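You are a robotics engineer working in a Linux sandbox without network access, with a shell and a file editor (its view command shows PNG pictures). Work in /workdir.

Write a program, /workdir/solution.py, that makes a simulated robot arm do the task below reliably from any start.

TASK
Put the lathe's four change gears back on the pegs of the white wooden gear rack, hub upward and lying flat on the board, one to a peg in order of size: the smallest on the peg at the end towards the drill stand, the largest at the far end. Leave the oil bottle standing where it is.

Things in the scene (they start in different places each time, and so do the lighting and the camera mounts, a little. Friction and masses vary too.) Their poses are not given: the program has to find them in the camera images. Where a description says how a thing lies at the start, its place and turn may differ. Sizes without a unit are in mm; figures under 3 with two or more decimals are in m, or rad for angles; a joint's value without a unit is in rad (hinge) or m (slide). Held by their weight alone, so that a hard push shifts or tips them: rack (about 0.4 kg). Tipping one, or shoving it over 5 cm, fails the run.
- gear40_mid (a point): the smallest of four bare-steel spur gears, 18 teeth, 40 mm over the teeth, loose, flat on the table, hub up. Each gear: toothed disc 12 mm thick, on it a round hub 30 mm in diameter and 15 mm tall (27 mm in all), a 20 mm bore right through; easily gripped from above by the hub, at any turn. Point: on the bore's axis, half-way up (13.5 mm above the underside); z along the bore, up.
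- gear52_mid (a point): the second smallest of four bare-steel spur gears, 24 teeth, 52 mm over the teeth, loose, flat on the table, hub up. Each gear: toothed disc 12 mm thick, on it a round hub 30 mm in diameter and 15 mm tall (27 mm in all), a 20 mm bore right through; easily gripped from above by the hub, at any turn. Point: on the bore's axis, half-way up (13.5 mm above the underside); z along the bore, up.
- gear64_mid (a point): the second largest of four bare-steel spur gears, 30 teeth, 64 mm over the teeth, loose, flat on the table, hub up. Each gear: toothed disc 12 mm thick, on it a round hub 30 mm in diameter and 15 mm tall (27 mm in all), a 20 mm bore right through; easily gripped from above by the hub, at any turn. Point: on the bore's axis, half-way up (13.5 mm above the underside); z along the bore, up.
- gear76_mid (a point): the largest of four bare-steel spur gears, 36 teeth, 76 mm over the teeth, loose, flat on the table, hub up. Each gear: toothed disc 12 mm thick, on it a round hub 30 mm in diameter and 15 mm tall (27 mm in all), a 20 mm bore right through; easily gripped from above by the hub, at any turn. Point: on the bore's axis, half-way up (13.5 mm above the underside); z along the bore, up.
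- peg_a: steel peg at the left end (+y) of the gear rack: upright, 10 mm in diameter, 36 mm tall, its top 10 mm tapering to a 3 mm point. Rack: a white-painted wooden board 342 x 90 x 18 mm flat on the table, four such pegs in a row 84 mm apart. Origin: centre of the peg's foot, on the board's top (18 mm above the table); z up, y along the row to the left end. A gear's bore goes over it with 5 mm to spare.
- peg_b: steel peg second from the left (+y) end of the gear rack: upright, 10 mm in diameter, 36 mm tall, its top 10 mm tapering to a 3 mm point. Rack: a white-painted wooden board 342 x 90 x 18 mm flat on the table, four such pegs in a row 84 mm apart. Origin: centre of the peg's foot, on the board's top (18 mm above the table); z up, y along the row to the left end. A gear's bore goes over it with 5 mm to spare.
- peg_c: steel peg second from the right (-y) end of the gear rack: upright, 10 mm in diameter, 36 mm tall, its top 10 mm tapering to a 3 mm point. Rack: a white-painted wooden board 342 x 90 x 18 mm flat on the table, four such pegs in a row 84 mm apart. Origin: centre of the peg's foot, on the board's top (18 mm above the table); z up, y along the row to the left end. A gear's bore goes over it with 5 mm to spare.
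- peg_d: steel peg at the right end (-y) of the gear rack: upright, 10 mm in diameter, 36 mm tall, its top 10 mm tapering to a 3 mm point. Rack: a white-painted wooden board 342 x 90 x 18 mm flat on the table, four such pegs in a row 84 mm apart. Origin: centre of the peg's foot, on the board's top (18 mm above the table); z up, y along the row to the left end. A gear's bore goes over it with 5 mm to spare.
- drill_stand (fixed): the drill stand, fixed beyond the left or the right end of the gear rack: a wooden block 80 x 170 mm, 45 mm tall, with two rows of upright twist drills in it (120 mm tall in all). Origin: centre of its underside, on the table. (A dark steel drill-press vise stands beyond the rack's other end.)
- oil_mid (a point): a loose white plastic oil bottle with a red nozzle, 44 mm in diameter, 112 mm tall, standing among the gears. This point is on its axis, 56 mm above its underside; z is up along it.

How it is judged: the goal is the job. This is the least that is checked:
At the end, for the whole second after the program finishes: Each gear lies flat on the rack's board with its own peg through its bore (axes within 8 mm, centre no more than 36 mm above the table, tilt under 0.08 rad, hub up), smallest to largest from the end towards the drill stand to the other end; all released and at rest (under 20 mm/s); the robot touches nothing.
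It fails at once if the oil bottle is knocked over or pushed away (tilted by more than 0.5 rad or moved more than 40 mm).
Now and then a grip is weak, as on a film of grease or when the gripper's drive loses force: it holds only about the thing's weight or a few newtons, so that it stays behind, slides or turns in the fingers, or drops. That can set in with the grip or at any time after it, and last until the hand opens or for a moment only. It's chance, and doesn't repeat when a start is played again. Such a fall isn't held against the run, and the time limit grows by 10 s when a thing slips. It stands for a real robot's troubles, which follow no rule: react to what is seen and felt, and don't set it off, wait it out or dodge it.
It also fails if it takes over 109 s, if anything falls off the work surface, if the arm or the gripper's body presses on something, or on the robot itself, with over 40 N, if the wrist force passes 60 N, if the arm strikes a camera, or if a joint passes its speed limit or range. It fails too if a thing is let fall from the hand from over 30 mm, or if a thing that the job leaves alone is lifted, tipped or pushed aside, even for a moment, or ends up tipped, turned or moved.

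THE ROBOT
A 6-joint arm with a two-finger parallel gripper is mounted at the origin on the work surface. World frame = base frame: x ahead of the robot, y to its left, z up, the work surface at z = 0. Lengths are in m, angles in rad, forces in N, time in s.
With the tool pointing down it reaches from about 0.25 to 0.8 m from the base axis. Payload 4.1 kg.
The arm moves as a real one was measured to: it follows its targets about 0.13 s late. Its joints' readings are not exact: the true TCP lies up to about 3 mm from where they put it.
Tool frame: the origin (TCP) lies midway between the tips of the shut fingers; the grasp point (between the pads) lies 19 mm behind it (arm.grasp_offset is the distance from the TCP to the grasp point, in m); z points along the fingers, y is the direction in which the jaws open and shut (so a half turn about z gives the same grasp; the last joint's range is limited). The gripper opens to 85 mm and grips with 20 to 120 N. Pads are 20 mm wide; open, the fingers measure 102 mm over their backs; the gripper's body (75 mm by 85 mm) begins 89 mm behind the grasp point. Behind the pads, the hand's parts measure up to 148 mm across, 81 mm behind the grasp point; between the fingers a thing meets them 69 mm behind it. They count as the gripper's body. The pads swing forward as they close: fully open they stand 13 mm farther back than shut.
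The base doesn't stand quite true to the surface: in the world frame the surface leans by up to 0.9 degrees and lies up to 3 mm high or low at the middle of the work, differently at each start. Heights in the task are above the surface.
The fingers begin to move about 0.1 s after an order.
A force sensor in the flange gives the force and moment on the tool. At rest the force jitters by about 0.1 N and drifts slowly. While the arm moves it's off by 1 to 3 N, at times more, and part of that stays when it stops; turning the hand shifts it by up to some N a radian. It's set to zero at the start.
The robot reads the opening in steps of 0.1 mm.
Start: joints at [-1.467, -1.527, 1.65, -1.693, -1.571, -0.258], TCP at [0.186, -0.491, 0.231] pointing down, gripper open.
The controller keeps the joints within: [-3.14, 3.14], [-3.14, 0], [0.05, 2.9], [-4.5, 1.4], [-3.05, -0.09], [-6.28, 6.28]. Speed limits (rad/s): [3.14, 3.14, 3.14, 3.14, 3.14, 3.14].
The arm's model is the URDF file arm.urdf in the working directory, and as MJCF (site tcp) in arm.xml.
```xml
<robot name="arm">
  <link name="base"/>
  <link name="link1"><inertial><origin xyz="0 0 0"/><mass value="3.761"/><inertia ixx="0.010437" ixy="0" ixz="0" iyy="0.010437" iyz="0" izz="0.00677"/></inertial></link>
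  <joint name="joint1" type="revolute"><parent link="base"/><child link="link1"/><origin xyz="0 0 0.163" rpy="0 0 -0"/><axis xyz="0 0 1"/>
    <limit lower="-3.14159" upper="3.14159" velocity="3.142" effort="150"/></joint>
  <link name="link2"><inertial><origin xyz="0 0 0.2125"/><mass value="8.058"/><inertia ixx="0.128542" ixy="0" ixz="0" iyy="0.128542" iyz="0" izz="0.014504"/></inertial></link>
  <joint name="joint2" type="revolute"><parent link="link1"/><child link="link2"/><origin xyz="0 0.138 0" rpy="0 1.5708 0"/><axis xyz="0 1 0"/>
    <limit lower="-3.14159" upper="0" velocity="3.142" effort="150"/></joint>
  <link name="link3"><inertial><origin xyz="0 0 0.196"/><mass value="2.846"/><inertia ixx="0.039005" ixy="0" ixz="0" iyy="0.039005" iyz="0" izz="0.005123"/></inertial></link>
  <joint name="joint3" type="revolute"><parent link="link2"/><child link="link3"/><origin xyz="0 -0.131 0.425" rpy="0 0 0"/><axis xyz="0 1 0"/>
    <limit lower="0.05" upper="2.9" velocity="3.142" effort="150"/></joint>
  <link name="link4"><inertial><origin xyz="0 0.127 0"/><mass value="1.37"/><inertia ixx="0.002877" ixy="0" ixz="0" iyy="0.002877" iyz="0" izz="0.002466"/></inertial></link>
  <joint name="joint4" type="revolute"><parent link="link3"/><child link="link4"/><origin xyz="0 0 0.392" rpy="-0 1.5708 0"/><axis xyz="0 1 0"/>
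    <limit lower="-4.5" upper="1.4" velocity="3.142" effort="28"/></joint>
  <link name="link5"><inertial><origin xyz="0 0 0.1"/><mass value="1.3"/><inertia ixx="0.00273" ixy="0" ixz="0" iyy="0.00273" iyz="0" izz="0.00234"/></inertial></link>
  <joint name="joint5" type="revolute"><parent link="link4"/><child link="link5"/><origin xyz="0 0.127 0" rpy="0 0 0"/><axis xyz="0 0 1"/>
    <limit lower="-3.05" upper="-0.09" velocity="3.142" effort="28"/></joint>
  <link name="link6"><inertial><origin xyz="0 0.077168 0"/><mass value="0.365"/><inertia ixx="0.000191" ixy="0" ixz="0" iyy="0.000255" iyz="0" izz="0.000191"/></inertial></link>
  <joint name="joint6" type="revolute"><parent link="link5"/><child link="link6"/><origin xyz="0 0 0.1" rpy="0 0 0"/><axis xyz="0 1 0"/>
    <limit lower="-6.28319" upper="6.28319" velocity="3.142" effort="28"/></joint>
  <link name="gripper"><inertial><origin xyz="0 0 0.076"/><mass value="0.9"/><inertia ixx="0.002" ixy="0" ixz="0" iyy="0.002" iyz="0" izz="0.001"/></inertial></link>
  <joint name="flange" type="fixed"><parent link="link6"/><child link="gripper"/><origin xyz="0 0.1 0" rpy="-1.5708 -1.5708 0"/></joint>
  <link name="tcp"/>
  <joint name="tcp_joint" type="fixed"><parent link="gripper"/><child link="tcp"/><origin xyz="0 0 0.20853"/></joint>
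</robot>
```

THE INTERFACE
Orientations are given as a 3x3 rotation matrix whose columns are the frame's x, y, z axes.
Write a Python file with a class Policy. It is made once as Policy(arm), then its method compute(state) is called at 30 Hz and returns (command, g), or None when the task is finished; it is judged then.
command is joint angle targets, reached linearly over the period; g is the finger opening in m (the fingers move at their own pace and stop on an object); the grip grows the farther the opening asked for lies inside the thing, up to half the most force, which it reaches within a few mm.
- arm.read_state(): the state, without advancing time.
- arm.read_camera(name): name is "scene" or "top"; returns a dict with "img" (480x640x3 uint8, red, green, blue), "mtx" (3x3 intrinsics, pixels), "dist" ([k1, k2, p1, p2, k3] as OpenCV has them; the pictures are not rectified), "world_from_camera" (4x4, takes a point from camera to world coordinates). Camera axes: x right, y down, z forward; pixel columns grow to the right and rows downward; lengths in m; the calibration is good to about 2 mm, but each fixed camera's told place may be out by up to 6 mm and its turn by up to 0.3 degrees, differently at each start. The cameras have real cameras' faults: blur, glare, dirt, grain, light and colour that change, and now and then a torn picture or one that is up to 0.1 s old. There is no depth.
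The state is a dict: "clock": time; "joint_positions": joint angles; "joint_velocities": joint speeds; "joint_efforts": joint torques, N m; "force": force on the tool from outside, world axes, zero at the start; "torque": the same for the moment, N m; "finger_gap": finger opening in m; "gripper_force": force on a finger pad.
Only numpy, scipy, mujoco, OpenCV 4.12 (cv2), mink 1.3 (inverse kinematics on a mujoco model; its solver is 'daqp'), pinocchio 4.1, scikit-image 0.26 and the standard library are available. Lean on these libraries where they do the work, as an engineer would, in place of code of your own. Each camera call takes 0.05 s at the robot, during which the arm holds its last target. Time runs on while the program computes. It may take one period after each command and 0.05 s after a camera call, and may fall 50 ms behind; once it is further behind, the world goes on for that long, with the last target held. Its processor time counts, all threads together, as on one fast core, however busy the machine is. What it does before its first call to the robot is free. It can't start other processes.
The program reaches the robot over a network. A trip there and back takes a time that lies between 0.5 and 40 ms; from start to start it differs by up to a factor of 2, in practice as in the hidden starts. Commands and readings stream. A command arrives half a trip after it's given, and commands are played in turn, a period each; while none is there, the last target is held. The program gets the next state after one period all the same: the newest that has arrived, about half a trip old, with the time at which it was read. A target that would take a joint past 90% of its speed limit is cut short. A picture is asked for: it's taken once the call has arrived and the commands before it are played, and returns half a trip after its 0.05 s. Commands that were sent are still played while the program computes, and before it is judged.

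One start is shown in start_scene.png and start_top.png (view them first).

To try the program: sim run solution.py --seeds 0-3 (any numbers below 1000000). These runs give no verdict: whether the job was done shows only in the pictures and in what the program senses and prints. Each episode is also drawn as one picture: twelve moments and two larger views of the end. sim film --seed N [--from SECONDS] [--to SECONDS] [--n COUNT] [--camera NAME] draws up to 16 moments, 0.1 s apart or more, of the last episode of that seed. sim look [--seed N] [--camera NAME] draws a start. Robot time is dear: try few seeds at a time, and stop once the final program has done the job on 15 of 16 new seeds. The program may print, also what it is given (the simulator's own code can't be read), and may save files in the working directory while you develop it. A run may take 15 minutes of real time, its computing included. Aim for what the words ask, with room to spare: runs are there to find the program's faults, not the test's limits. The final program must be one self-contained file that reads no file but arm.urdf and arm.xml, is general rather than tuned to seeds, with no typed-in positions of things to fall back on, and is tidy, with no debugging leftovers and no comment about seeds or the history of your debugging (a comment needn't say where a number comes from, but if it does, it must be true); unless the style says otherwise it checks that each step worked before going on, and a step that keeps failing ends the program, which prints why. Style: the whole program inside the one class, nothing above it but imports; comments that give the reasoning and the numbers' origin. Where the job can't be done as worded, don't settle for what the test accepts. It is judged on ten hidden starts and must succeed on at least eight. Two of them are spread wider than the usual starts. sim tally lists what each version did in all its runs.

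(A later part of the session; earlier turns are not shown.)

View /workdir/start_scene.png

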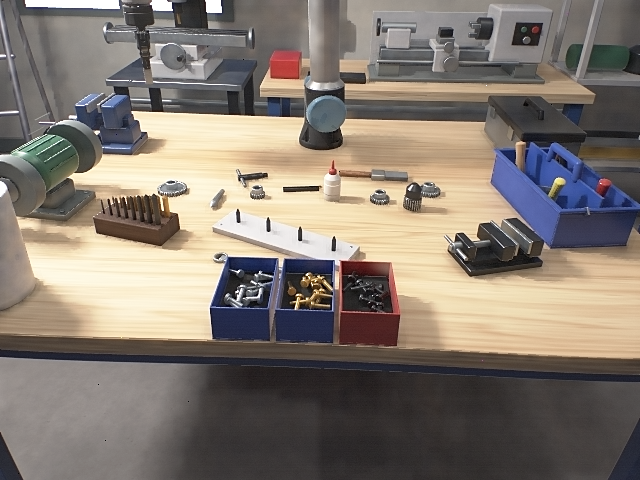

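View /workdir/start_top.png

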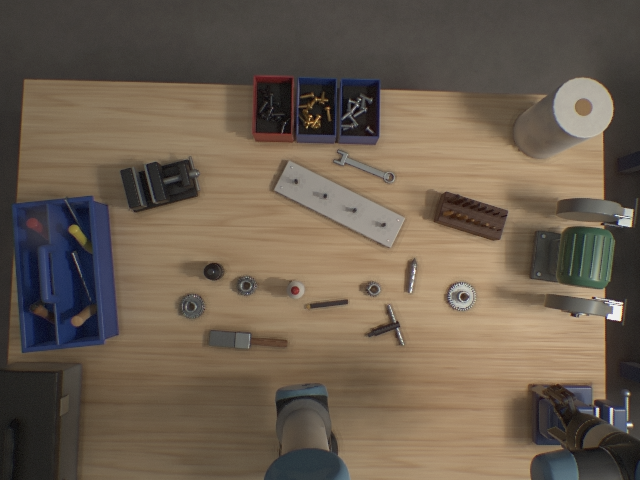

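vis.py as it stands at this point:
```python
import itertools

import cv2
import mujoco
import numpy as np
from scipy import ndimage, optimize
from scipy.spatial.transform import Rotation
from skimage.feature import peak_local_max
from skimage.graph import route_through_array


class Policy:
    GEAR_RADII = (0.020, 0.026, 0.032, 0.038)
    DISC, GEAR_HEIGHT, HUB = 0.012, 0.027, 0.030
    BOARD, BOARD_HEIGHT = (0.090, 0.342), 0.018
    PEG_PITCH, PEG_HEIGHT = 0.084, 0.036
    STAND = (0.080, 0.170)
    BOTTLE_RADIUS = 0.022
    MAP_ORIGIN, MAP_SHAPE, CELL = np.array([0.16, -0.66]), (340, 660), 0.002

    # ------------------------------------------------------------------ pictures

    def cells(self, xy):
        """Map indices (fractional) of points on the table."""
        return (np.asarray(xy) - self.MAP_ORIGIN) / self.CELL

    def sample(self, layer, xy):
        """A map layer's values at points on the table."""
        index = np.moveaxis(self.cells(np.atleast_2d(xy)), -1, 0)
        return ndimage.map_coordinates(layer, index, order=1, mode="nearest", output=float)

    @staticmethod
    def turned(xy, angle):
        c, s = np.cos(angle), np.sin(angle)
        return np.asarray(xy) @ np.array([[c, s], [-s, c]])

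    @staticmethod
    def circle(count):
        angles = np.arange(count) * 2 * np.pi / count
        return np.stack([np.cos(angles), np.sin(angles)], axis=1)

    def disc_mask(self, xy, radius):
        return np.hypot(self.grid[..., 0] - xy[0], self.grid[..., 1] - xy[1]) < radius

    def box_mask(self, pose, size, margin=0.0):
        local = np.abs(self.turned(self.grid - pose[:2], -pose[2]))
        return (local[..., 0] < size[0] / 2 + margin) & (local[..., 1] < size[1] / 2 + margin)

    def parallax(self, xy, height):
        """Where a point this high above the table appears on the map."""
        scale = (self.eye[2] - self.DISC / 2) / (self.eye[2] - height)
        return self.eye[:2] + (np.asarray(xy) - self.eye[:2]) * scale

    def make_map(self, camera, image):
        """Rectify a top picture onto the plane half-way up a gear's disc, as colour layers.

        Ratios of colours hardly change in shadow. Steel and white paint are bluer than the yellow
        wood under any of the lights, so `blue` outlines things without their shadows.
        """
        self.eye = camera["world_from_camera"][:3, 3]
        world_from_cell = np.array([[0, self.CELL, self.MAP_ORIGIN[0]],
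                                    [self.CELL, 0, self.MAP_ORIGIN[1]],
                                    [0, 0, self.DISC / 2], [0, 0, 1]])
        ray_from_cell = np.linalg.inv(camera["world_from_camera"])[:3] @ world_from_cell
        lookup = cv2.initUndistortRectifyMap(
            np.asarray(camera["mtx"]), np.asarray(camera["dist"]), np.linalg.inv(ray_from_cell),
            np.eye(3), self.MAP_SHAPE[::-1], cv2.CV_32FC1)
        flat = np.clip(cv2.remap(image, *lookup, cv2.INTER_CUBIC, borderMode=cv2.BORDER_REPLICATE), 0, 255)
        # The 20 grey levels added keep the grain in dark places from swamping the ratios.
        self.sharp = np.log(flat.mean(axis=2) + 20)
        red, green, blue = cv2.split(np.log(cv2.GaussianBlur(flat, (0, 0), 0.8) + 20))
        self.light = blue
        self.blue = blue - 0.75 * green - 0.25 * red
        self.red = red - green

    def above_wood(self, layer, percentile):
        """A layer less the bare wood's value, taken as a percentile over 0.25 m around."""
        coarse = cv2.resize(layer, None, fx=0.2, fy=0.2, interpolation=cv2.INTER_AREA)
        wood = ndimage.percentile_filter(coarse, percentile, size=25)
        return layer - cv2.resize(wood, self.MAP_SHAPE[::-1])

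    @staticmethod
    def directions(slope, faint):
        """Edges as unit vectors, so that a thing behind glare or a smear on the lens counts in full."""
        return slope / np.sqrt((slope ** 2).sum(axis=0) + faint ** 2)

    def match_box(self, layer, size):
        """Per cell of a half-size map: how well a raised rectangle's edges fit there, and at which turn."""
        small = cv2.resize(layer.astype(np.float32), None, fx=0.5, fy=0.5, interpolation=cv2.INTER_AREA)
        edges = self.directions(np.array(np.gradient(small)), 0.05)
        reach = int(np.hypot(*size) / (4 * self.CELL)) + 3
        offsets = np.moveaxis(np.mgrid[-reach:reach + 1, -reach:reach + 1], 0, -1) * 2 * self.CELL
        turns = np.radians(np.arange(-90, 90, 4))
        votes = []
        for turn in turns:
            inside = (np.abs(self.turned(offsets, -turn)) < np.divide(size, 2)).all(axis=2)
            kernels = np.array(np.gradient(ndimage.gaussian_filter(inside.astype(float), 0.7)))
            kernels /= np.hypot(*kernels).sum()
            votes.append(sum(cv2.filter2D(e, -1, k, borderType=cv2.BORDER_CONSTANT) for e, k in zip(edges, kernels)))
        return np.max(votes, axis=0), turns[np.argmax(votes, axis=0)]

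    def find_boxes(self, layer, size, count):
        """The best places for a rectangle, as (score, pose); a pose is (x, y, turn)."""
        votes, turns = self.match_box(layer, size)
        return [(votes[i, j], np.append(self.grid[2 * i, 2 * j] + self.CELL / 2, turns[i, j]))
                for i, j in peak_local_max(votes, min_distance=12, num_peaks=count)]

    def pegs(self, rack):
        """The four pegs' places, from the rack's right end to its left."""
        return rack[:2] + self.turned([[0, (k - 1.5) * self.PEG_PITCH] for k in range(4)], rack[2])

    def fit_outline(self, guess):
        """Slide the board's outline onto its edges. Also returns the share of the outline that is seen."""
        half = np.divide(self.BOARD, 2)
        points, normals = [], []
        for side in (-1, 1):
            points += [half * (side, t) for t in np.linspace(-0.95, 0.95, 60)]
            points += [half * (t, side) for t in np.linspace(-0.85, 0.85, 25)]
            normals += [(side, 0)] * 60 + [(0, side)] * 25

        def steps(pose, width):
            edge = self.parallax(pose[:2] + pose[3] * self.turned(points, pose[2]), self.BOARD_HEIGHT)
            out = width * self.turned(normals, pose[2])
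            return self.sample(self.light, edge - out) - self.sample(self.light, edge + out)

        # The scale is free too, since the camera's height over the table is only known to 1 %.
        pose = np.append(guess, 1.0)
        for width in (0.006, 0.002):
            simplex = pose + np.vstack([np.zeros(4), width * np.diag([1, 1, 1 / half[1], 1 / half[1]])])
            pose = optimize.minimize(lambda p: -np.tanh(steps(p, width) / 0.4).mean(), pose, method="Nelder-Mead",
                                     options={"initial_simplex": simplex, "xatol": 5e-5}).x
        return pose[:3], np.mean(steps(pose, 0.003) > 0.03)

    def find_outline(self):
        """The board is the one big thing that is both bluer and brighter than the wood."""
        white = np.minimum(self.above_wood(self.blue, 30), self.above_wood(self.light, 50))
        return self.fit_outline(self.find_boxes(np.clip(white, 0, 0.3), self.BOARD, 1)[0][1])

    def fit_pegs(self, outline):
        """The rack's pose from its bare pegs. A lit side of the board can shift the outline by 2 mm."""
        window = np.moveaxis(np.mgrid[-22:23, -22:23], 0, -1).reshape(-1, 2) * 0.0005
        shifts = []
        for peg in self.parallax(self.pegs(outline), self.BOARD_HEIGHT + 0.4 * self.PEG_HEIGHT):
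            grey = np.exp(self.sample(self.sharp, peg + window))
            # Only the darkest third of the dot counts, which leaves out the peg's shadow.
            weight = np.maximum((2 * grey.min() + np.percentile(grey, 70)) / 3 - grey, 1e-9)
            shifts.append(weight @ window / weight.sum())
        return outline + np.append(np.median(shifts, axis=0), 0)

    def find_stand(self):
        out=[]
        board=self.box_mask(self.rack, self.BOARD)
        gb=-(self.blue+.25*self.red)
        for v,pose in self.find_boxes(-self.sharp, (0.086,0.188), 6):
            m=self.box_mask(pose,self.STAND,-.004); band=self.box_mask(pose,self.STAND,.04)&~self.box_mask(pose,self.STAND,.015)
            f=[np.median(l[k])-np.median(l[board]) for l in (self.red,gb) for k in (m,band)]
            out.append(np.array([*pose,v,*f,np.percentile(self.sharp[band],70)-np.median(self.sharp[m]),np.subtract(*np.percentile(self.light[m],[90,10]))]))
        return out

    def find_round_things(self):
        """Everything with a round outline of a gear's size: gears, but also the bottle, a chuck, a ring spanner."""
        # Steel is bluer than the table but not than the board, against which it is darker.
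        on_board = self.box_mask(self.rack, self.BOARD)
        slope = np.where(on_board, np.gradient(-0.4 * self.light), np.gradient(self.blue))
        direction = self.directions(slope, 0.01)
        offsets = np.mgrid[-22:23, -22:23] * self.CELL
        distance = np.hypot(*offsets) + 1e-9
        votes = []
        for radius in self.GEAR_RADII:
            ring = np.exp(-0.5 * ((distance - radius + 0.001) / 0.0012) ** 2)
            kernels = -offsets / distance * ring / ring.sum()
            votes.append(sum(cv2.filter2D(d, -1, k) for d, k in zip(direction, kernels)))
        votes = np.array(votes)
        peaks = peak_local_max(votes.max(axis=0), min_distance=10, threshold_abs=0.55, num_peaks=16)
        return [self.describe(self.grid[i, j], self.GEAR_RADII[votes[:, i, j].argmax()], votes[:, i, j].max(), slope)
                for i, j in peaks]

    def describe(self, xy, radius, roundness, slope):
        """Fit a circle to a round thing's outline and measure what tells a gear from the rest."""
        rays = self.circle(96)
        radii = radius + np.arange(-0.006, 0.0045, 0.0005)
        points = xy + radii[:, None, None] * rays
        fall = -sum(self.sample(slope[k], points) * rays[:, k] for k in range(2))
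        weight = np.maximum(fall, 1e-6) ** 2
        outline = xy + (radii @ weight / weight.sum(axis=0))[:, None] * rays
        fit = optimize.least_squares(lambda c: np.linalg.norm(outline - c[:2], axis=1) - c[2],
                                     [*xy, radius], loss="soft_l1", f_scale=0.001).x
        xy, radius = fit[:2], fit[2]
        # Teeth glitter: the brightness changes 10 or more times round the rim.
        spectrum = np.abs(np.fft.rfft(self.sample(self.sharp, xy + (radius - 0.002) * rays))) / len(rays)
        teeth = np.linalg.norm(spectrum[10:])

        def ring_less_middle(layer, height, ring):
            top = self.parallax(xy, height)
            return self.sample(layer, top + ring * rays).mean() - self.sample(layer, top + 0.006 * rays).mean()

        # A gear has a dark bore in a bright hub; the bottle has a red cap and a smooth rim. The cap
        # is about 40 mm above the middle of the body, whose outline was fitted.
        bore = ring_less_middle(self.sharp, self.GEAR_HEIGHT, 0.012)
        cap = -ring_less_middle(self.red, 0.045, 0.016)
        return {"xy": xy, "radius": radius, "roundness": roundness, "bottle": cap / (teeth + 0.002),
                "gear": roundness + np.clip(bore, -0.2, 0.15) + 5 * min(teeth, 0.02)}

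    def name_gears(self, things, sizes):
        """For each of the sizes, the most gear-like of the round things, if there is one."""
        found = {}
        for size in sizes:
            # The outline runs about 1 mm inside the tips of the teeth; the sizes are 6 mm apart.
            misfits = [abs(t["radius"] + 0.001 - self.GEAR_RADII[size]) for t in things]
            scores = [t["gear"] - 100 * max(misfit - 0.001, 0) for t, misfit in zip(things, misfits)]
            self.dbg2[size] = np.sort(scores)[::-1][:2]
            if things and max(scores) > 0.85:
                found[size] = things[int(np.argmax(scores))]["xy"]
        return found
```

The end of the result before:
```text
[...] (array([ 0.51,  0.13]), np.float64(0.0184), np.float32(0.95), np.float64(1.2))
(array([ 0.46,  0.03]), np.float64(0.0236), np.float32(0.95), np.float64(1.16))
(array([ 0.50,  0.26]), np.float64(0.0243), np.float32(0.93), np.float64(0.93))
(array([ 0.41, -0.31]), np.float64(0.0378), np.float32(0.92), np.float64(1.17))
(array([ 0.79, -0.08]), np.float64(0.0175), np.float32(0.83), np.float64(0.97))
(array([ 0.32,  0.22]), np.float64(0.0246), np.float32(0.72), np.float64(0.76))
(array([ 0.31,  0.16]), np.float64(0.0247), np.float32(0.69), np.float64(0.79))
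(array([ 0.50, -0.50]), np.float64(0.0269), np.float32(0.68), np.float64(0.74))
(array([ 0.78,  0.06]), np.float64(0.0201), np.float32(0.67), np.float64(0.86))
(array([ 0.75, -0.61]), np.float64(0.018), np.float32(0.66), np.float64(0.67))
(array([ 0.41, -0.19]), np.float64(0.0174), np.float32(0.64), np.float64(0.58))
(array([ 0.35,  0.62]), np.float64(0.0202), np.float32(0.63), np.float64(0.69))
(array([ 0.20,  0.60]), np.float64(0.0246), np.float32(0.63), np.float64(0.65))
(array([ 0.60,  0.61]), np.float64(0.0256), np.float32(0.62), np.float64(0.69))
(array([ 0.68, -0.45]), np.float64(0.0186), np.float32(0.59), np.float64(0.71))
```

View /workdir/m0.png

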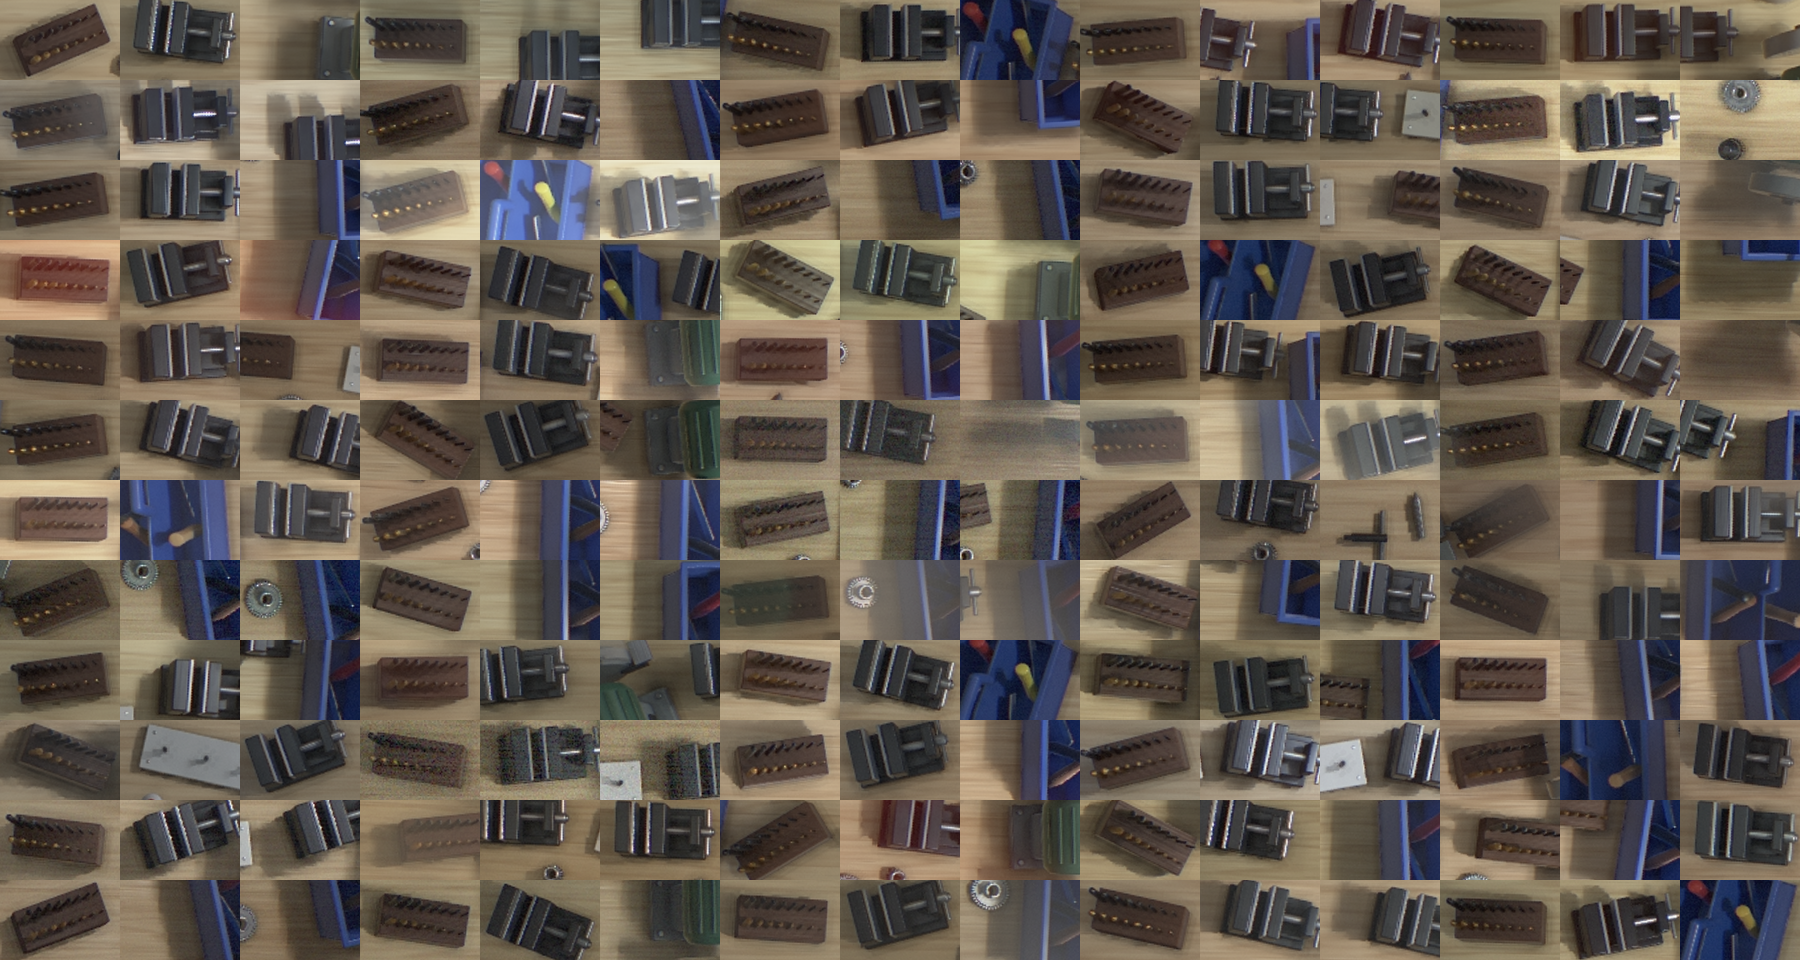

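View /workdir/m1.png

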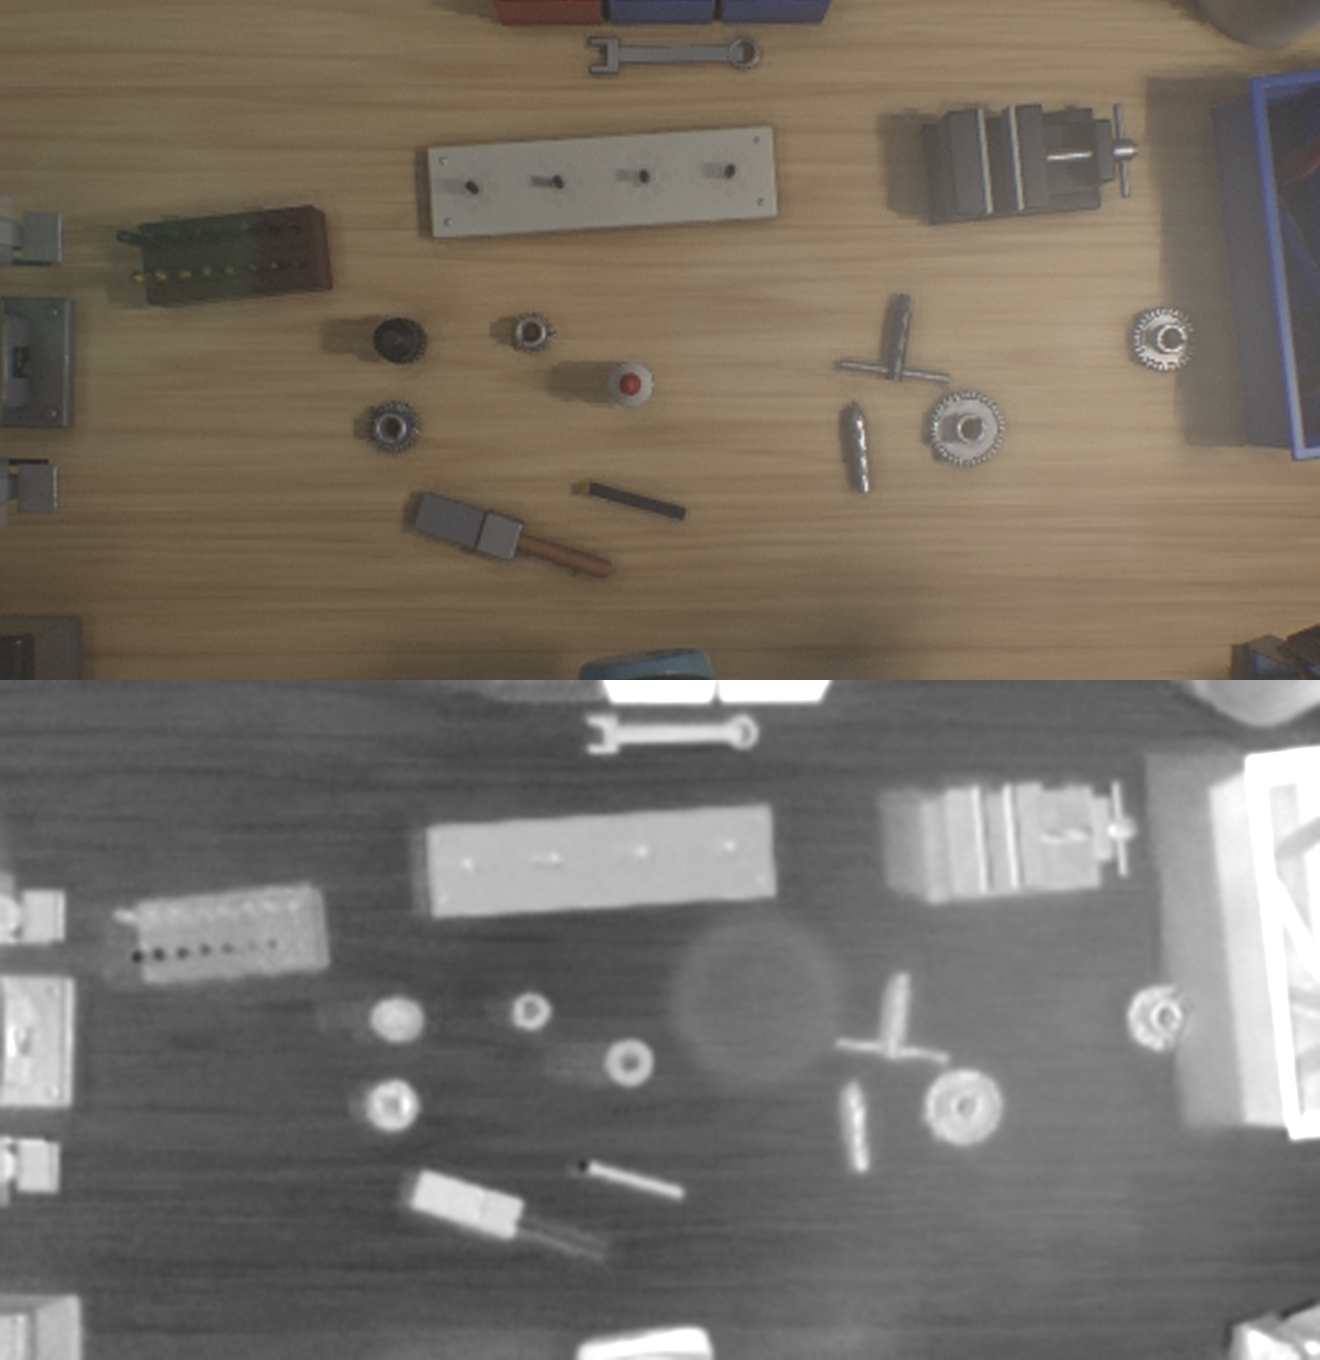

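```bash
cd /workdir; python - <<'E'
s=open('vision.txt').read()
a=s.index('    def find_stand'); b=s.index('    def find_round_things')
s=s[:a]+'''    def find_stand(self):
        """The drill stand's pose: a dark rectangle of its size, redder than the table (the vise is greyer)."""
        def score(box):
            fit, pose = box
            around = self.box_mask(pose, self.STAND, 0.035) & ~self.box_mask(pose, self.STAND, 0.01)
            redder = np.median(self.red[self.box_mask(pose, self.STAND, -0.008)]) - np.median(self.red[around])
            return fit + np.clip(redder, -0.1, 0.1)

        best = max(self.find_boxes(-self.sharp, self.STAND, 5), key=score)
        return best[1] if score(best) > 0.4 else None

'''+s[b:]
s=s.replace("def find_round_things(self):","def find_round_things(self, brightness=0.0):").replace("np.gradient(self.blue))","np.gradient(self.blue + brightness * self.light))")
s=s.replace("        weight = np.maximum(fall, 1e-6) ** 2\n","""        weight = np.maximum(fall, 1e-6) ** 2
        # The weakest 30 degrees of the outline: a spanner's ring is open towards its handle.
        strength = ndimage.uniform_filter1d(fall.mean(axis=0), 8, mode="wrap")
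        closed = np.clip(strength.min() / max(np.median(strength), 1e-6), 0, 0.4)
""").replace("+ 5 * min(teeth, 0.02)}","+ 5 * min(teeth, 0.02) + closed / 4}")
a=s.index('    def name_gears')
s=s[:a]+'''    def find_gears(self, things):
        """For each size the most gear-like of the round things: {size: place on the map}.

        A clearly seen gear scores about 1.3 and other things about 1 at most. If hue alone leaves
        a doubt, outlines are also sought as brighter (glinting), then as darker than the table.
        """
        best = {}
        for brightness in (0.0, 0.3, -0.3):
            for thing in self.find_round_things(brightness) if brightness else things:
                if any(np.linalg.norm(thing["xy"] - xy) < 0.008 for xy in self.not_gears):
                    continue
                # The outline runs about 1 mm inside the tips of the teeth; the sizes are 6 mm apart.
                misfits = np.abs(thing["radius"] + 0.001 - np.array(self.GEAR_RADII))
                size = int(misfits.argmin())
                score = thing["gear"] - 100 * max(misfits[size] - 0.001, 0) - abs(brightness) / 3
                if score > best.get(size, (0.75,))[0]:
                    best[size] = score, thing["xy"]
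            if len(best) == 4 and min(score for score, _ in best.values()) > 1.1:
                break
        self.scores = {k: round(float(v[0]), 2) for k, v in best.items()}
        # One thing cannot be two gears: the better reading stands.
        return {size: xy for size, (score, xy) in best.items()
                if not any(s > score and np.linalg.norm(xy - p) < 0.015 for s, p in best.values())}

    def map_obstacles(self, stand, bottle):
        """Distance maps to the tall things and to all things, other than the rack and the gears.

        One picture gives no heights, so whatever is over 30 mm wide counts as tall (chuck, vise,
        boxes); narrower things are hand tools lying flat.
        """
        things = self.above_wood(cv2.GaussianBlur(self.blue, (0, 0), 1), 30) > 0.075
        things &= ~self.box_mask(self.rack, self.BOARD, 0.006)
        for size, xy in self.gears.items():
            things &= ~self.disc_mask(xy, self.GEAR_RADII[size] + 0.006)

        def wider_than(cells):
            shape = cv2.getStructuringElement(cv2.MORPH_ELLIPSE, (cells, cells))
            return cv2.morphologyEx(things.astype(np.uint8), cv2.MORPH_OPEN, shape) > 0

        things = ndimage.binary_fill_holes(wider_than(3))
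        tall = wider_than(15) | self.box_mask(stand, self.STAND) | self.disc_mask(bottle, self.BOTTLE_RADIUS + 0.005)
        self.to_tall, self.to_clutter = self.distance_to(tall), self.distance_to(tall | things)

    def distance_to(self, mask):
        """Distance from each cell to a mask, negative inside it."""
        outside, inside = (cv2.distanceTransform(m.astype(np.uint8), cv2.DIST_L2, 5) for m in (~mask, mask))
        return (outside - inside) * self.CELL

    def distance_to_others(self, size):
        """Distance map to everything except this gear."""
        mask = self.box_mask(self.rack, self.BOARD)
        for other, xy in self.gears.items():
            if other != size:
                mask |= self.disc_mask(xy, self.GEAR_RADII[other])
        return np.minimum(self.distance_to(mask), self.to_clutter)
'''
open('vision.txt','w').write(s)
E
sed -i 's/^import mujoco/import mink\nimport mujoco/; /import Rotation/d' head.txt
cat > const.txt <<'E'
    """Puts four change gears on the rack's pegs, the smallest towards the drill stand.

    The top camera finds everything, but it may be 10 mm or more out, a bore has only 5 mm to spare,
    and the table's height is as uncertain as a hub is tall. So the hand measures too. It touches
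    each hub from above, which gives the table's plane. And it pinches two gears, one on either side
    of the rack, from two directions, which slides each to a place the arm knows; seeing them there
    ties the picture to the arm. Then each gear is carried low, round the tall things, and lowered by
    feel. A new picture after each one shows whether it is on its peg, or where it fell.

    Places are "on the map" (the rectified top picture) or "for the arm" (the world frame as the
    joints give it). A gear's size is its rank, 0 to 3.
    """

    # From the task's description.
    GEAR_RADII = (0.020, 0.026, 0.032, 0.038)
    DISC, GEAR_HEIGHT, HUB = 0.012, 0.027, 0.030
    BOARD, BOARD_HEIGHT = (0.090, 0.342), 0.018
    PEG_PITCH, PEG_HEIGHT = 0.084, 0.036
    BOTTLE_RADIUS = 0.022
    PERIOD = 1 / 30
    # The stand's 80 x 170 mm block as the camera sees it: 45 mm nearer, and with one end face.
    STAND = (0.086, 0.188)
    # The map covers the bench in front of the arm, a little finer than the camera's 2.6 mm pixels.
    MAP_ORIGIN, MAP_SHAPE, CELL = np.array([0.16, -0.66]), (340, 660), 0.002

    GRIP_DEPTH = 0.012      # of the hub's 15 mm, so the fingertips stay 3 mm above the disc
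    TRAVEL_HEIGHT = 0.155   # empty fingertips: the 120 mm drills, the table's lean and a margin
    CARRY_HEIGHT = 0.070    # a carried gear's underside: 16 mm above the pegs' points
    TOUCH_GAP = 0.020       # both fingertips stand on the hub's ring, and a peg fits between them
    WIDE_GAP = 0.058        # 14 mm either side of the hub, for the uncorrected camera
    NARROW_GAP = 0.044      # 7 mm either side, once the camera is corrected
    GRIP_GAP = 0.020        # far enough inside the hub for full force, and to show when it is gone
    TRIES = 4               # per gear

    class Failure(Exception):
        """A step keeps failing: the program ends."""

    class Retry(Exception):
        """This try at a gear failed, with nothing left in the hand: look again."""

    def __init__(self, arm):
        self.arm = arm
        model = mujoco.MjModel.from_xml_path("arm.xml")
        self.commanded, self.measured = mink.Configuration(model), mink.Configuration(model)
        self.ik_task = mink.FrameTask("tcp", "site", position_cost=1.0, orientation_cost=0.5)
        self.ik_limits = [mink.ConfigurationLimit(model)]
        self.grid = self.MAP_ORIGIN + np.moveaxis(np.indices(self.MAP_SHAPE), 0, -1) * self.CELL
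        self.touches = []       # (place for the arm, the table's height there)
        self.ties = []          # (place on the map, the same place for the arm)
        self.centred = {}       # size: the hand's place at a gear that has not moved since it was pinched
        self.not_gears = []     # other round things' places on the map
        self.gap = self.TOUCH_GAP
        self.steps = self.job()
        cv2.setNumThreads(1)

    def compute(self, state):
        """Run the job, a generator, on to its next period, and send the joints for its pose."""
        self.state = state
        try:
            next(self.steps)
        except StopIteration:
            return None
        except self.Failure as failure:
            print(f"Stopped: {failure}")
            return None
        c, s = np.cos(self.pose[3]), np.sin(self.pose[3])
        down = mink.SO3.from_matrix(np.array([[-s, c, 0], [c, s, 0], [0, 0, -1]]))
        self.ik_task.set_target(mink.SE3.from_rotation_and_translation(down, self.pose[:3]))
        for _ in range(3):
            step = mink.solve_ik(self.commanded, [self.ik_task], 1.0, "daqp", damping=1e-8, limits=self.ik_limits)
            self.commanded.integrate_inplace(step, 1.0)
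        return self.commanded.q, self.gap

    # ------------------------------------------------------------------ the job

    def job(self):
        self.commanded.update(np.array(self.state["joint_positions"]))
        start = self.commanded.get_transform_frame_to_world("tcp", "site").as_matrix()
        # The hand always points down, so its pose is x, y, z and the direction in which the jaws open.
        self.pose = np.append(start[:3, 3], np.arctan2(start[1, 1], start[0, 1]))
        # With the first joint at zero, this direction puts the last joint in the middle of its range.
        self.middle_yaw = self.pose[3] + self.commanded.q[5] - self.commanded.q[0]
        yield from self.survey()
        yield from self.tie_camera_to_arm()
        tries, self.seated = [0] * 4, set()
        while todo := [size for size in range(4) if not (size in self.seated and self.at_its_peg(size))]:
            seen = [size for size in todo if size in self.gears]
            if not seen:
                raise self.Failure(f"{self.name(todo[0])} is nowhere to be seen")
            # Nearest the rack first: that frees a peg a gear has fallen on, and the way for the others.
            to_rack = self.distance_to(self.box_mask(self.rack, self.BOARD))
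            size = min(seen, key=lambda k: self.sample(to_rack, self.gears[k])[0])
            if tries[size] == self.TRIES:
                raise self.Failure(f"{self.name(size)} is not on its peg after {self.TRIES} tries")
            tries[size] += 1
            try:
                yield from self.transfer(size)
            except self.Retry as reason:
                print(f"{self.state['clock']:.1f} s: {self.name(size)} {reason}")
            yield from self.look_again()
        print("All four gears were felt to lie on the board and are seen on their pegs.")

    def name(self, size):
        return f"the {2000 * self.GEAR_RADII[size]:.0f} mm gear"

    def peg_for(self, size):
        return self.pegs(self.rack)[3 - size if self.stand_on_left else size]

    def at_its_peg(self, size):
        """Seen within the bore's 5 mm of play, and 2 mm for the picture."""
        return size in self.gears and np.linalg.norm(self.gears[size] - self.peg_for(size)) < 0.007

    def survey(self):
        """Find the rack, the stand, the bottle, the gears and whatever else is in the way."""
        for _ in range(3):
            yield
            self.photograph(7)
            self.outline, share = self.find_outline()
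            self.rack = self.fit_pegs(self.outline)
            stand, things = self.find_stand(), self.find_round_things()
            bottle = max((t for t in things if t["roundness"] > 0.65), key=lambda t: t["bottle"], default=None)
            self.not_gears = [bottle["xy"]] if bottle else []
            self.gears = self.find_gears(things)
            found = {"the rack": share > 0.7, "the drill stand": stand is not None, "the oil bottle": bool(bottle)}
            found.update({self.name(size): size in self.gears for size in range(4)})
            if all(found.values()):
                break
        else:
            raise self.Failure("cannot find " + ", ".join(what for what in found if not found[what]))
        self.stand_on_left = self.turned(stand[:2] - self.rack[:2], -self.rack[2])[1] > 0
        self.not_gears = [t["xy"] for t in things if all(
            np.linalg.norm(t["xy"] - xy) > 0.04 for xy in [*self.gears.values(), *self.pegs(self.rack)])]
        self.map_obstacles(stand, bottle["xy"])

    def look_again(self):
        """Draw the arm back out of the camera's view, and find the rack and the gears anew."""
        bearing = np.clip(np.arctan2(self.pose[1], self.pose[0]), -0.4, 0.4)
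        # If a gear is not seen, the arm may be hiding it: swing to one side and then to the other.
        for bearing in (bearing, -1.0, 1.0):
            yield from self.travel([*self.turned([0.29, 0], bearing), self.TRAVEL_HEIGHT,
                                    self.nearest_yaw(bearing + np.pi / 2)], self.TOUCH_GAP)
            self.photograph(3)
            outline, share = self.fit_outline(self.outline)
            # Shifts under 1.5 mm are the picture's noise.
            if share > 0.6 and np.abs(self.pegs(outline) - self.pegs(self.outline)).max() > 0.0015:
                self.rack, self.outline = self.rack + outline - self.outline, outline
            self.gears = self.find_gears(self.find_round_things())
            if len(self.gears) == 4:
                return

    def tie_camera_to_arm(self):
        """Centre two gears under the hand and see where the camera puts them."""
        room = {size: self.choose_yaw(size, self.gears[size], self.WIDE_GAP, sweep=True)[1] for size in range(4)}

        def merit(pair):
            # Half-way between the two, errors in the camera's scale and turn cancel: the rack should be there.
            middle = np.mean([self.gears[size] for size in pair], axis=0)
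            return sum(min(room[size], 0.015) for size in pair) - 0.03 * np.linalg.norm(middle - self.rack[:2])

        best = max(itertools.combinations(range(4), 2), key=merit)
        for pair in (best, set(range(4)) - set(best)):
            for size in sorted(pair, key=lambda k: np.linalg.norm(self.gears[k] - self.pose[:2])):
                try:
                    yaw, _ = self.choose_yaw(size, self.gears[size], self.WIDE_GAP, sweep=True)
                    yield from self.straddle(size, yaw, self.WIDE_GAP)
                    yield from self.pinch_and_turn(self.WIDE_GAP)
                    yield from self.grip()
                    self.centred[size] = np.append(self.tcp()[:2], self.pose[2])
                    yield from self.set_fingers(self.NARROW_GAP)
                except self.Retry as reason:
                    print(f"{self.state['clock']:.1f} s: {self.name(size)} {reason}")
            yield from self.look_again()
            # The stated errors of camera, arm and table add up to about 20 mm at the very worst.
            self.ties = [(self.gears[size], place[:2]) for size, place in self.centred.items()
                         if size in self.gears and np.linalg.norm(self.gears[size] - place[:2]) < 0.022]
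            if self.ties:
                return
        raise self.Failure("no gear could be centred and seen again, so the camera cannot be corrected")

    def transfer(self, size):
        """One try at getting a gear on to its peg."""
        self.seated.discard(size)
        flat = yield from self.pick_up(size)
        # A gear that lay askew may be askew in the hand: it is first put down flat on the table.
        goal = self.peg_for(size) if flat else self.free_spot(size)
        yield from self.carry(size, goal)
        if flat and (yield from self.lower_over_peg()):
            self.seated.add(size)
        else:
            if flat:
                self.gears[size] = goal
                yield from self.carry(size, self.free_spot(size))
            yield from self.set_down()
        yield from self.set_fingers(self.NARROW_GAP)

    def pick_up(self, size):
        """Grip a gear by its hub. Returns whether it lay flat."""
        yaw, _ = self.choose_yaw(size, self.gears[size], self.NARROW_GAP, sweep=False)
        flat = True
        if size in self.centred:
            place = self.centred.pop(size)
            yield from self.travel([*place[:2], place[2] + self.GRIP_DEPTH + 0.003, yaw], self.NARROW_GAP)
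            if (yield from self.feel_down(place[2], 0.025)):
                raise self.Retry("is not where it was left")
        else:
            # One grip centres the hub only along the jaws, so where there is room it is pinched first.
            first_yaw, room = self.choose_yaw(size, self.gears[size], self.NARROW_GAP, sweep=True)
            flat = yield from self.straddle(size, first_yaw if room > 0.008 else yaw, self.NARROW_GAP)
            if room > 0.008:
                yield from self.pinch_and_turn(self.NARROW_GAP)
        yield from self.grip()
        return flat

    def straddle(self, size, yaw, gap):
        """Touch the top of a hub, then lower the open fingers beside it. Returns whether it lies flat."""
        xy = self.for_arm(self.gears[size])
        table, doubt = self.table_height(xy)
        top = table + self.GEAR_HEIGHT
        # A gear that overlaps something else has fallen on it, and may lie as high as a peg's point.
        overlaps = self.sample(self.distance_to_others(size), self.gears[size])[0] < self.GEAR_RADII[size] - 0.002
        raised = self.PEG_HEIGHT if overlaps and self.ties else 0.0
        yield from self.travel([*xy, top + doubt + raised + 0.002, yaw], self.TOUCH_GAP)
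        if not (yield from self.feel_down(top - doubt - 0.004, 0.015)):
            raise self.Retry("was not felt where it was seen")
        felt = self.contact_height
        on_table = felt < top + doubt
        if on_table and not raised:
            self.touches.append((xy, felt - self.GEAR_HEIGHT))
        yield from self.move_to_height(felt + 0.003)
        yield from self.set_fingers(gap)
        if (yield from self.feel_down(felt - self.GRIP_DEPTH, 0.025)):
            if self.contact_height > felt - 0.007:
                raise self.Retry("leaves no room for the fingers beside its hub")
            yield from self.move_to_height(self.contact_height + 0.002)
            return False
        return on_table or abs(felt - top - self.BOARD_HEIGHT) < 0.003

    def pinch_and_turn(self, gap):
        """Slide the hub to the middle of the jaws, let go and turn the hand a quarter turn.

        The jaws stop just short of squeezing: a hub caught by the pads' edges would squirt out.
        """
        yield from self.set_fingers(self.HUB + 0.0005)
        yield from self.set_fingers(gap)
        yield from self.move([self.pose + [0, 0, 0, np.pi / 2]])

    def grip(self):
        yield from self.set_fingers(self.GRIP_GAP)
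        width = self.state["finger_gap"]
        if abs(width - self.HUB) > 0.004:
            yield from self.set_fingers(max(width + 0.01, self.NARROW_GAP))
            raise self.Retry(f"was not gripped by its hub: the fingers stopped at {1000 * width:.0f} mm")

    def check_held(self):
        if self.state["finger_gap"] < self.HUB - 0.005:
            raise self.Retry("slipped from the fingers")

    def hand_height(self, xy, underside):
        """The hand's height at which a held gear's underside is so far above the table."""
        return self.table_height(xy)[0] + underside + self.GEAR_HEIGHT - self.GRIP_DEPTH

    def carry(self, size, goal):
        """Lift the held gear and bring it over a place on the map."""
        route, yaw, height = self.plan_carry(size, goal)
        route = [self.pose[:2]] + [self.for_arm(xy) for xy in route[1:]]
        path = [[*xy, self.hand_height(xy, height), turn] for xy, turn in zip(route, yaw)]
        yield from self.move(path[:1], 0.2, self.check_held)
        yield from self.move(path[1:], 0.3, self.check_held)
        if height > self.CARRY_HEIGHT:
            yield from self.move_to_height(self.hand_height(route[-1], self.CARRY_HEIGHT), self.check_held)

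    def lower_over_peg(self):
        """Lower the held gear to the board. Returns whether it got there; if not it is held up again.

        The peg's point finds the bore from 8 mm off. If the gear lands on the point all the same,
        places 6 mm to each side are tried.
        """
        hover = self.pose.copy()
        board = self.hand_height(hover[:2], self.BOARD_HEIGHT)
        doubt = self.table_height(hover[:2])[1]
        for shift in [np.zeros(2), *0.006 * self.circle(4)]:
            if shift.any():
                yield from self.move([hover + [*shift, 0, 0]], 0.1, self.check_held)
            yield from self.wait(0.2)
            touched = yield from self.feel_down(board + doubt, 0.03, self.check_held)
            if not touched:
                touched = yield from self.feel_down(board - doubt - 0.004, 0.015, self.check_held)
            # A gear that has slid down in the fingers meets the board early, by the grip's depth at most.
            if touched and self.contact_height < board + doubt + self.GRIP_DEPTH:
                return True
            yield from self.move_to_height(hover[2], self.check_held)
        return False

    def set_down(self):
        """Lower the held gear on to the table."""
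        table = self.hand_height(self.pose[:2], 0.0)
        yield from self.move_to_height(table + 0.025, self.check_held)
        yield from self.feel_down(table - 0.008, 0.025, self.check_held)

    # ------------------------------------------------------------------ what the hand has measured

    @staticmethod
    def estimate(rows, values, spread, noise):
        """Least squares for unknowns known to be zero give or take `spread`: their mean and covariance."""
        rows = np.reshape(rows, (-1, len(spread)))
        covariance = np.linalg.inv(rows.T @ rows / noise ** 2 + np.diag(1 / np.square(spread)))
        return covariance @ rows.T @ np.ravel(values) / noise ** 2, covariance

    def table_height(self, xy):
        """The table's height for the arm, and how far that may be out (2.5 standard deviations).

        Before any touch the task's figures apply: 3 mm of height, 3 mm for the arm, 0.9 degrees of lean.
        """
        def row(place):
            return np.append(1.0, place - self.rack[:2])

        plane, covariance = self.estimate([row(place) for place, _ in self.touches],
                                          [height for _, height in self.touches], (0.003, 0.009, 0.009), 0.0007)
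        return row(xy) @ plane, 2.5 * np.sqrt(row(xy) @ covariance @ row(xy) + 0.0007 ** 2)

    def for_arm(self, xy):
        """A place on the map as the arm must aim for it.

        The sight line is followed to the table as felt. What remains is a shift, a scale and a turn,
        whose sizes follow from the camera's 6 mm and 0.3 degrees at 1.2 m.
        """
        def on_table(place):
            return place - (place - self.eye[:2]) * self.table_height(place)[0] / self.eye[2]

        def rows(place):
            x, y = place - self.eye[:2]
            return np.array([[1, 0, x, -y], [0, 1, y, x]])

        error, _ = self.estimate([rows(seen) for seen, _ in self.ties],
                                 [felt - on_table(seen) for seen, felt in self.ties],
                                 (0.006, 0.006, 0.004, 0.004), 0.0007)
        return on_table(xy) + rows(xy) @ error

    # ------------------------------------------------------------------ keeping clear of things

    def nearest_yaw(self, yaw):
        """Of the yaws half a turn apart, the nearest that keeps the last joint well inside its range."""
        options = yaw + np.pi * np.arange(-4, 5)
        options = options[np.abs(options - self.middle_yaw) < 2.6]
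        return options[np.abs(options - self.pose[3]).argmin()]

    def room_for(self, distances, xy, yaw, half_length, half_width):
        """The least distance from a rectangle, lying along the jaws, to the things in a distance map."""
        points = np.mgrid[-1:1:15j, -1:1:5j].reshape(2, -1).T * (half_length, half_width)
        return self.sample(distances, xy + self.turned(points, yaw)).min()

    def room_for_hand(self, xy, yaw):
        """The knuckles are up to 148 mm across and about twice as thick as the 20 mm pads."""
        return self.room_for(self.to_tall, xy, yaw, 0.07, 0.02)

    def choose_yaw(self, size, xy, gap, sweep):
        """The jaws' direction with the most room at a gear, and that room; with `sweep`, for a quarter turn from it."""
        others = self.distance_to_others(size)
        yaws = np.radians(np.arange(0, 180, 10))
        # Each finger is (102 - 85) / 2 mm thick.
        room = np.array([min(self.room_for_hand(xy, yaw), self.room_for(others, xy, yaw, gap / 2 + 0.009, 0.011))
                         for yaw in yaws])
        if sweep:
            room = np.min([np.roll(room, -k) for k in range(10)], axis=0)
        yaws = np.array([self.nearest_yaw(yaw) for yaw in yaws])
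        # More than 30 mm of room is no better; then the least turning decides.
        best = np.argmax(np.minimum(room, 0.03) - 0.001 * np.abs(yaws - self.pose[3]))
        return yaws[best], room[best]

    def free_spot(self, size):
        """The nearest place on the map, in easy reach, where a gear can lie and the hand can turn."""
        room = np.minimum(self.to_tall - 0.085, self.distance_to_others(size) - 0.055)
        reach = np.linalg.norm(self.grid, axis=2)
        cost = np.linalg.norm(self.grid - self.gears[size], axis=2) + 20 * np.maximum(-room, 0)
        cost[(self.grid[..., 0] < 0.38) | (reach > 0.72)] = np.inf
        return self.grid[np.unravel_index(cost.argmin(), cost.shape)]

    def plan_carry(self, size, goal):
        """A route on the map for a held gear, the jaws' direction along it, and the height to carry at.

        A gear that slips should have a short fall on to bare table. So the route keeps low and away
        from things, and goes over the top only if there is no room between the tall ones.
        """
        radius, start = self.GEAR_RADII[size], self.gears[size]
        cost = (1 + 60 * np.clip(1 - self.to_tall / 0.11, 0, 1) ** 2
                + 3 * np.clip((radius + 0.015 - self.distance_to_others(size)) / 0.015, 0, 1))
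        ends = [tuple(np.round(self.cells(xy) / 4).astype(int)) for xy in (start, goal)]
        steps, _ = route_through_array(cost[::4, ::4], *ends)
        route = np.vstack([[start] * 8, self.MAP_ORIGIN + np.array(steps) * 4 * self.CELL, [goal] * 8])
        route = ndimage.gaussian_filter1d(route, 2.5, axis=0, mode="nearest", radius=7)
        progress = np.append(0, np.cumsum(np.linalg.norm(np.diff(route, axis=0), axis=1) + 1e-9))
        progress /= progress[-1]

        def rooms(turn):
            return np.array([self.room_for_hand(xy, self.pose[3] + turn * share)
                             for xy, share in zip(route[::-2], progress[::-2])])

        options = {turn: np.minimum(rooms(turn), 0.025) for turn in np.radians(np.arange(-90, 91, 15))
                   if abs(self.pose[3] + turn - self.middle_yaw) < 4.3}
        turn = max(options, key=lambda t: 2 * options[t][0] + options[t].min() - 0.001 * abs(t))
        low = options[turn].min() > 0.008 and self.sample(self.to_tall, route).min() > radius + 0.008
        return route, self.pose[3] + turn * progress, self.CARRY_HEIGHT if low else self.TRAVEL_HEIGHT - 0.015

    # ------------------------------------------------------------------ moving

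    def tcp(self):
        self.measured.update(np.array(self.state["joint_positions"]))
        return self.measured.get_transform_frame_to_world("tcp", "site").translation()

    def wait(self, seconds):
        for _ in range(round(seconds / self.PERIOD)):
            yield

    def move(self, poses, speed=0.5, check=None):
        """Move through poses in straight lines, smoothed over 0.3 s to ease starts, corners and stops."""
        corners = np.vstack([self.pose, poses])
        path = np.vstack([np.linspace(a, b, 10, endpoint=False) for a, b in zip(corners, corners[1:])] + [corners[-1]])
        step, swing = np.diff(path, axis=0), np.diff(np.arctan2(path[:, 1], path[:, 0]))
        # The base turns at about 1.4 rad/s at most and the wrist at 2.2, of the 3.14 allowed.
        times = np.append(0, np.cumsum(np.max([np.linalg.norm(step[:, :3], axis=1) / speed, np.abs(swing) / 1.4,
                                               np.abs(step[:, 3] - swing) / 2.2], axis=0) + 1e-9))
        ticks = np.arange(-3, times[-1] / self.PERIOD + 5) * self.PERIOD
        timed = np.column_stack([np.interp(ticks, times, column) for column in path.T])
        window = np.hanning(11)[1:-1]
        for self.pose in ndimage.convolve1d(timed, window / window.sum(), axis=0, mode="nearest"):
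            yield
            if check:
                check()

    def move_to_height(self, height, check=None):
        yield from self.move([[*self.pose[:2], height, self.pose[3]]], 0.2, check)

    def travel(self, pose, gap):
        """Bring the empty hand to a pose: straight up, across above everything, and straight down."""
        if self.pose[2] < self.TRAVEL_HEIGHT - 0.001:
            yield from self.move([[*self.pose[:2], self.TRAVEL_HEIGHT, self.pose[3]]], 0.35)
        self.gap = gap
        yield from self.move([[*pose[:2], self.TRAVEL_HEIGHT, pose[3]]])
        if pose[2] < self.TRAVEL_HEIGHT:
            yield from self.move([pose], 0.3)
        # The arm runs 0.13 s behind its targets.
        yield from self.wait(0.2)

    def feel_down(self, height, speed, check=None):
        """Sink towards a height until something pushes back. Returns whether it did."""
        forces = [self.state["force"][2]] * 3
        # Five more periods at the end let the arm catch up with its target.
        for _ in range(int(max(self.pose[2] - height, 0) / (speed * self.PERIOD)) + 5):
            self.pose[2] = max(self.pose[2] - speed * self.PERIOD, height)
            yield
            if check:
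                check()
            # The sensor's zero wanders by up to 3 N in motion, so the last half second is the reference.
            if self.state["force"][2] - np.median(forces[-15:]) > 4.0:
                self.pose[2] = self.contact_height = self.tcp()[2]
                return True
            forces.append(self.state["force"][2])
        return False

    def set_fingers(self, gap):
        """Ask for an opening and wait until the fingers have started (0.1 s) and come to rest."""
        self.gap = gap
        widths = []
        for _ in range(60):
            yield
            widths.append(self.state["finger_gap"])
            if len(widths) > 8 and np.ptp(widths[-3:]) < 0.0003:
                return
E
python - <<'E'
s=open('/workdir/vision.txt').read()
s=s.replace('''    def make_map(''','''    def photograph(self, count):
        """Map the table from several top pictures; their median drops grain and a torn frame."""
        shots = [self.arm.read_camera("top") for _ in range(count)]
        images = np.array([shot["img"] for shot in shots], np.float32)
        levels = images.mean(axis=(1, 2), keepdims=True)
        self.make_map(shots[-1], np.median(images * (levels.mean(axis=0) / levels), axis=0))

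    def make_map(''')
open('/workdir/solution.py','w').write(open('/workdir/head.txt').read()+open('/workdir/const.txt').read()+s)
E
cat > devtail.txt <<'E'

import pickle, time
_P = Policy
class Policy(_P):
    def __init__(s, arm):
        super().__init__(arm); s.log=[]; s.maps=[]; s.id='%d'%(time.time()*1e6%1e9); s.plans=[]
        np.set_printoptions(precision=1,suppress=True,linewidth=200); print('log',s.id)
    def make_map(s,c,im):
        s.maps.append((s.state['clock'],c,im)); super().make_map(c,im)
    def compute(s, st):
        r=super().compute(st)
        g=s.steps; n=[]
        while g is not None: n.append(g.gi_code.co_name); g=g.gi_yieldfrom
        s.log.append((st['clock'],*s.pose,*s.tcp(),*st['force'],st['finger_gap'],s.gap,st['gripper_force'],*st['torque'],'/'.join(n)))
        if r is None or len(s.log)%600==0: pickle.dump((s.log,s.maps if r is None else [],s.plans,getattr(s,'to_tall',0),getattr(s,'to_clutter',0)),open('logs/%s.pkl'%s.id,'wb'))
        return r
    def plan_carry(s,size,goal):
        r=super().plan_carry(size,goal); s.plans.append(r)
        if r[2]>.1: print('   high carry',size)
        return r
    def look_again(s):
        r=s.rack.copy()
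        yield from super().look_again()
        print('%.1f look'%s.state['clock'],[s.scores.get(k) for k in range(4)],*['%d:%s'%(k,(s.gears[k]-s.peg_for(k))*1e3) for k in sorted(s.gears) if np.linalg.norm(s.gears[k]-s.peg_for(k))<.05], 'RACK MOVED %s'%((s.rack-r)*1e3) if (r!=s.rack).any() else '')
    def tie_camera_to_arm(s):
        yield from super().tie_camera_to_arm()
        print('ties',*[(a*1e3,(b-a)*1e3) for a,b in s.ties],'z',np.array([h for _,h in s.touches])*1e3)
    def lower_over_peg(s):
        r=yield from super().lower_over_peg()
        print('   seat',r,'%.1f'%(1e3*(s.contact_height-s.hand_height(s.pose[:2],.018))))
        return r
E
mkdir -p logs; cat solution.py devtail.txt > dev.py; time sim run dev.py --seeds 0-1
```

```text
seed 0: ran (36.58 s, 1.43 s of it while the program computed)
  peaks (forces smoothed over 0.04 s; joint_speed as a share of its limit): {'wrist_N': 20.93, 'joint_speed': 0.71}
  printed:
    log 453465441
    8.6 s: the 64 mm gear was not gripped by its hub: the fingers stopped at 25 mm
    16.1 s: the 76 mm gear was not gripped by its hub: the fingers stopped at 25 mm
    17.8 look [1.32, 1.31, 1.32, 1.26] 
    24.7 s: the 40 mm gear was not gripped by its hub: the fingers stopped at 24 mm
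    32.6 s: the 52 mm gear was not gripped by its hub: the fingers stopped at 25 mm
    34.9 look [1.32, 1.32, 1.32, 1.26] 
    Stopped: no gear could be centred and seen again, so the camera cannot be corrected
seed 1: ran (34.43 s, 1.4 s of it while the program computed)
  peaks (forces smoothed over 0.04 s; joint_speed as a share of its limit): {'wrist_N': 18.87, 'joint_speed': 0.7}
  printed:
    log 453465191
    8.6 s: the 76 mm gear was not gripped by its hub: the fingers stopped at 25 mm
    14.3 s: the 52 mm gear leaves no room for the fingers beside its hub
    16.3 look [1.32, 1.29, 1.33, 1.32] 
    22.9 s: the 40 mm gear was not gripped by its hub: the fingers stopped at 25 mm
    29.9 s: the 64 mm gear was not gripped by its hub: the fingers stopped at 25 mm
    32.7 look [1.31, 1.3, 1.32, 1.32] 
    Stopped: no gear could be centred and seen again, so the camera cannot be corrected
seed 0 drawn, picture: /workdir/pics/film_14_0.png
seed 1 drawn, picture: /workdir/pics/film_14_1.png
2 run

real	0m45.307s
user	0m0.027s
sys	0m0.004s
```

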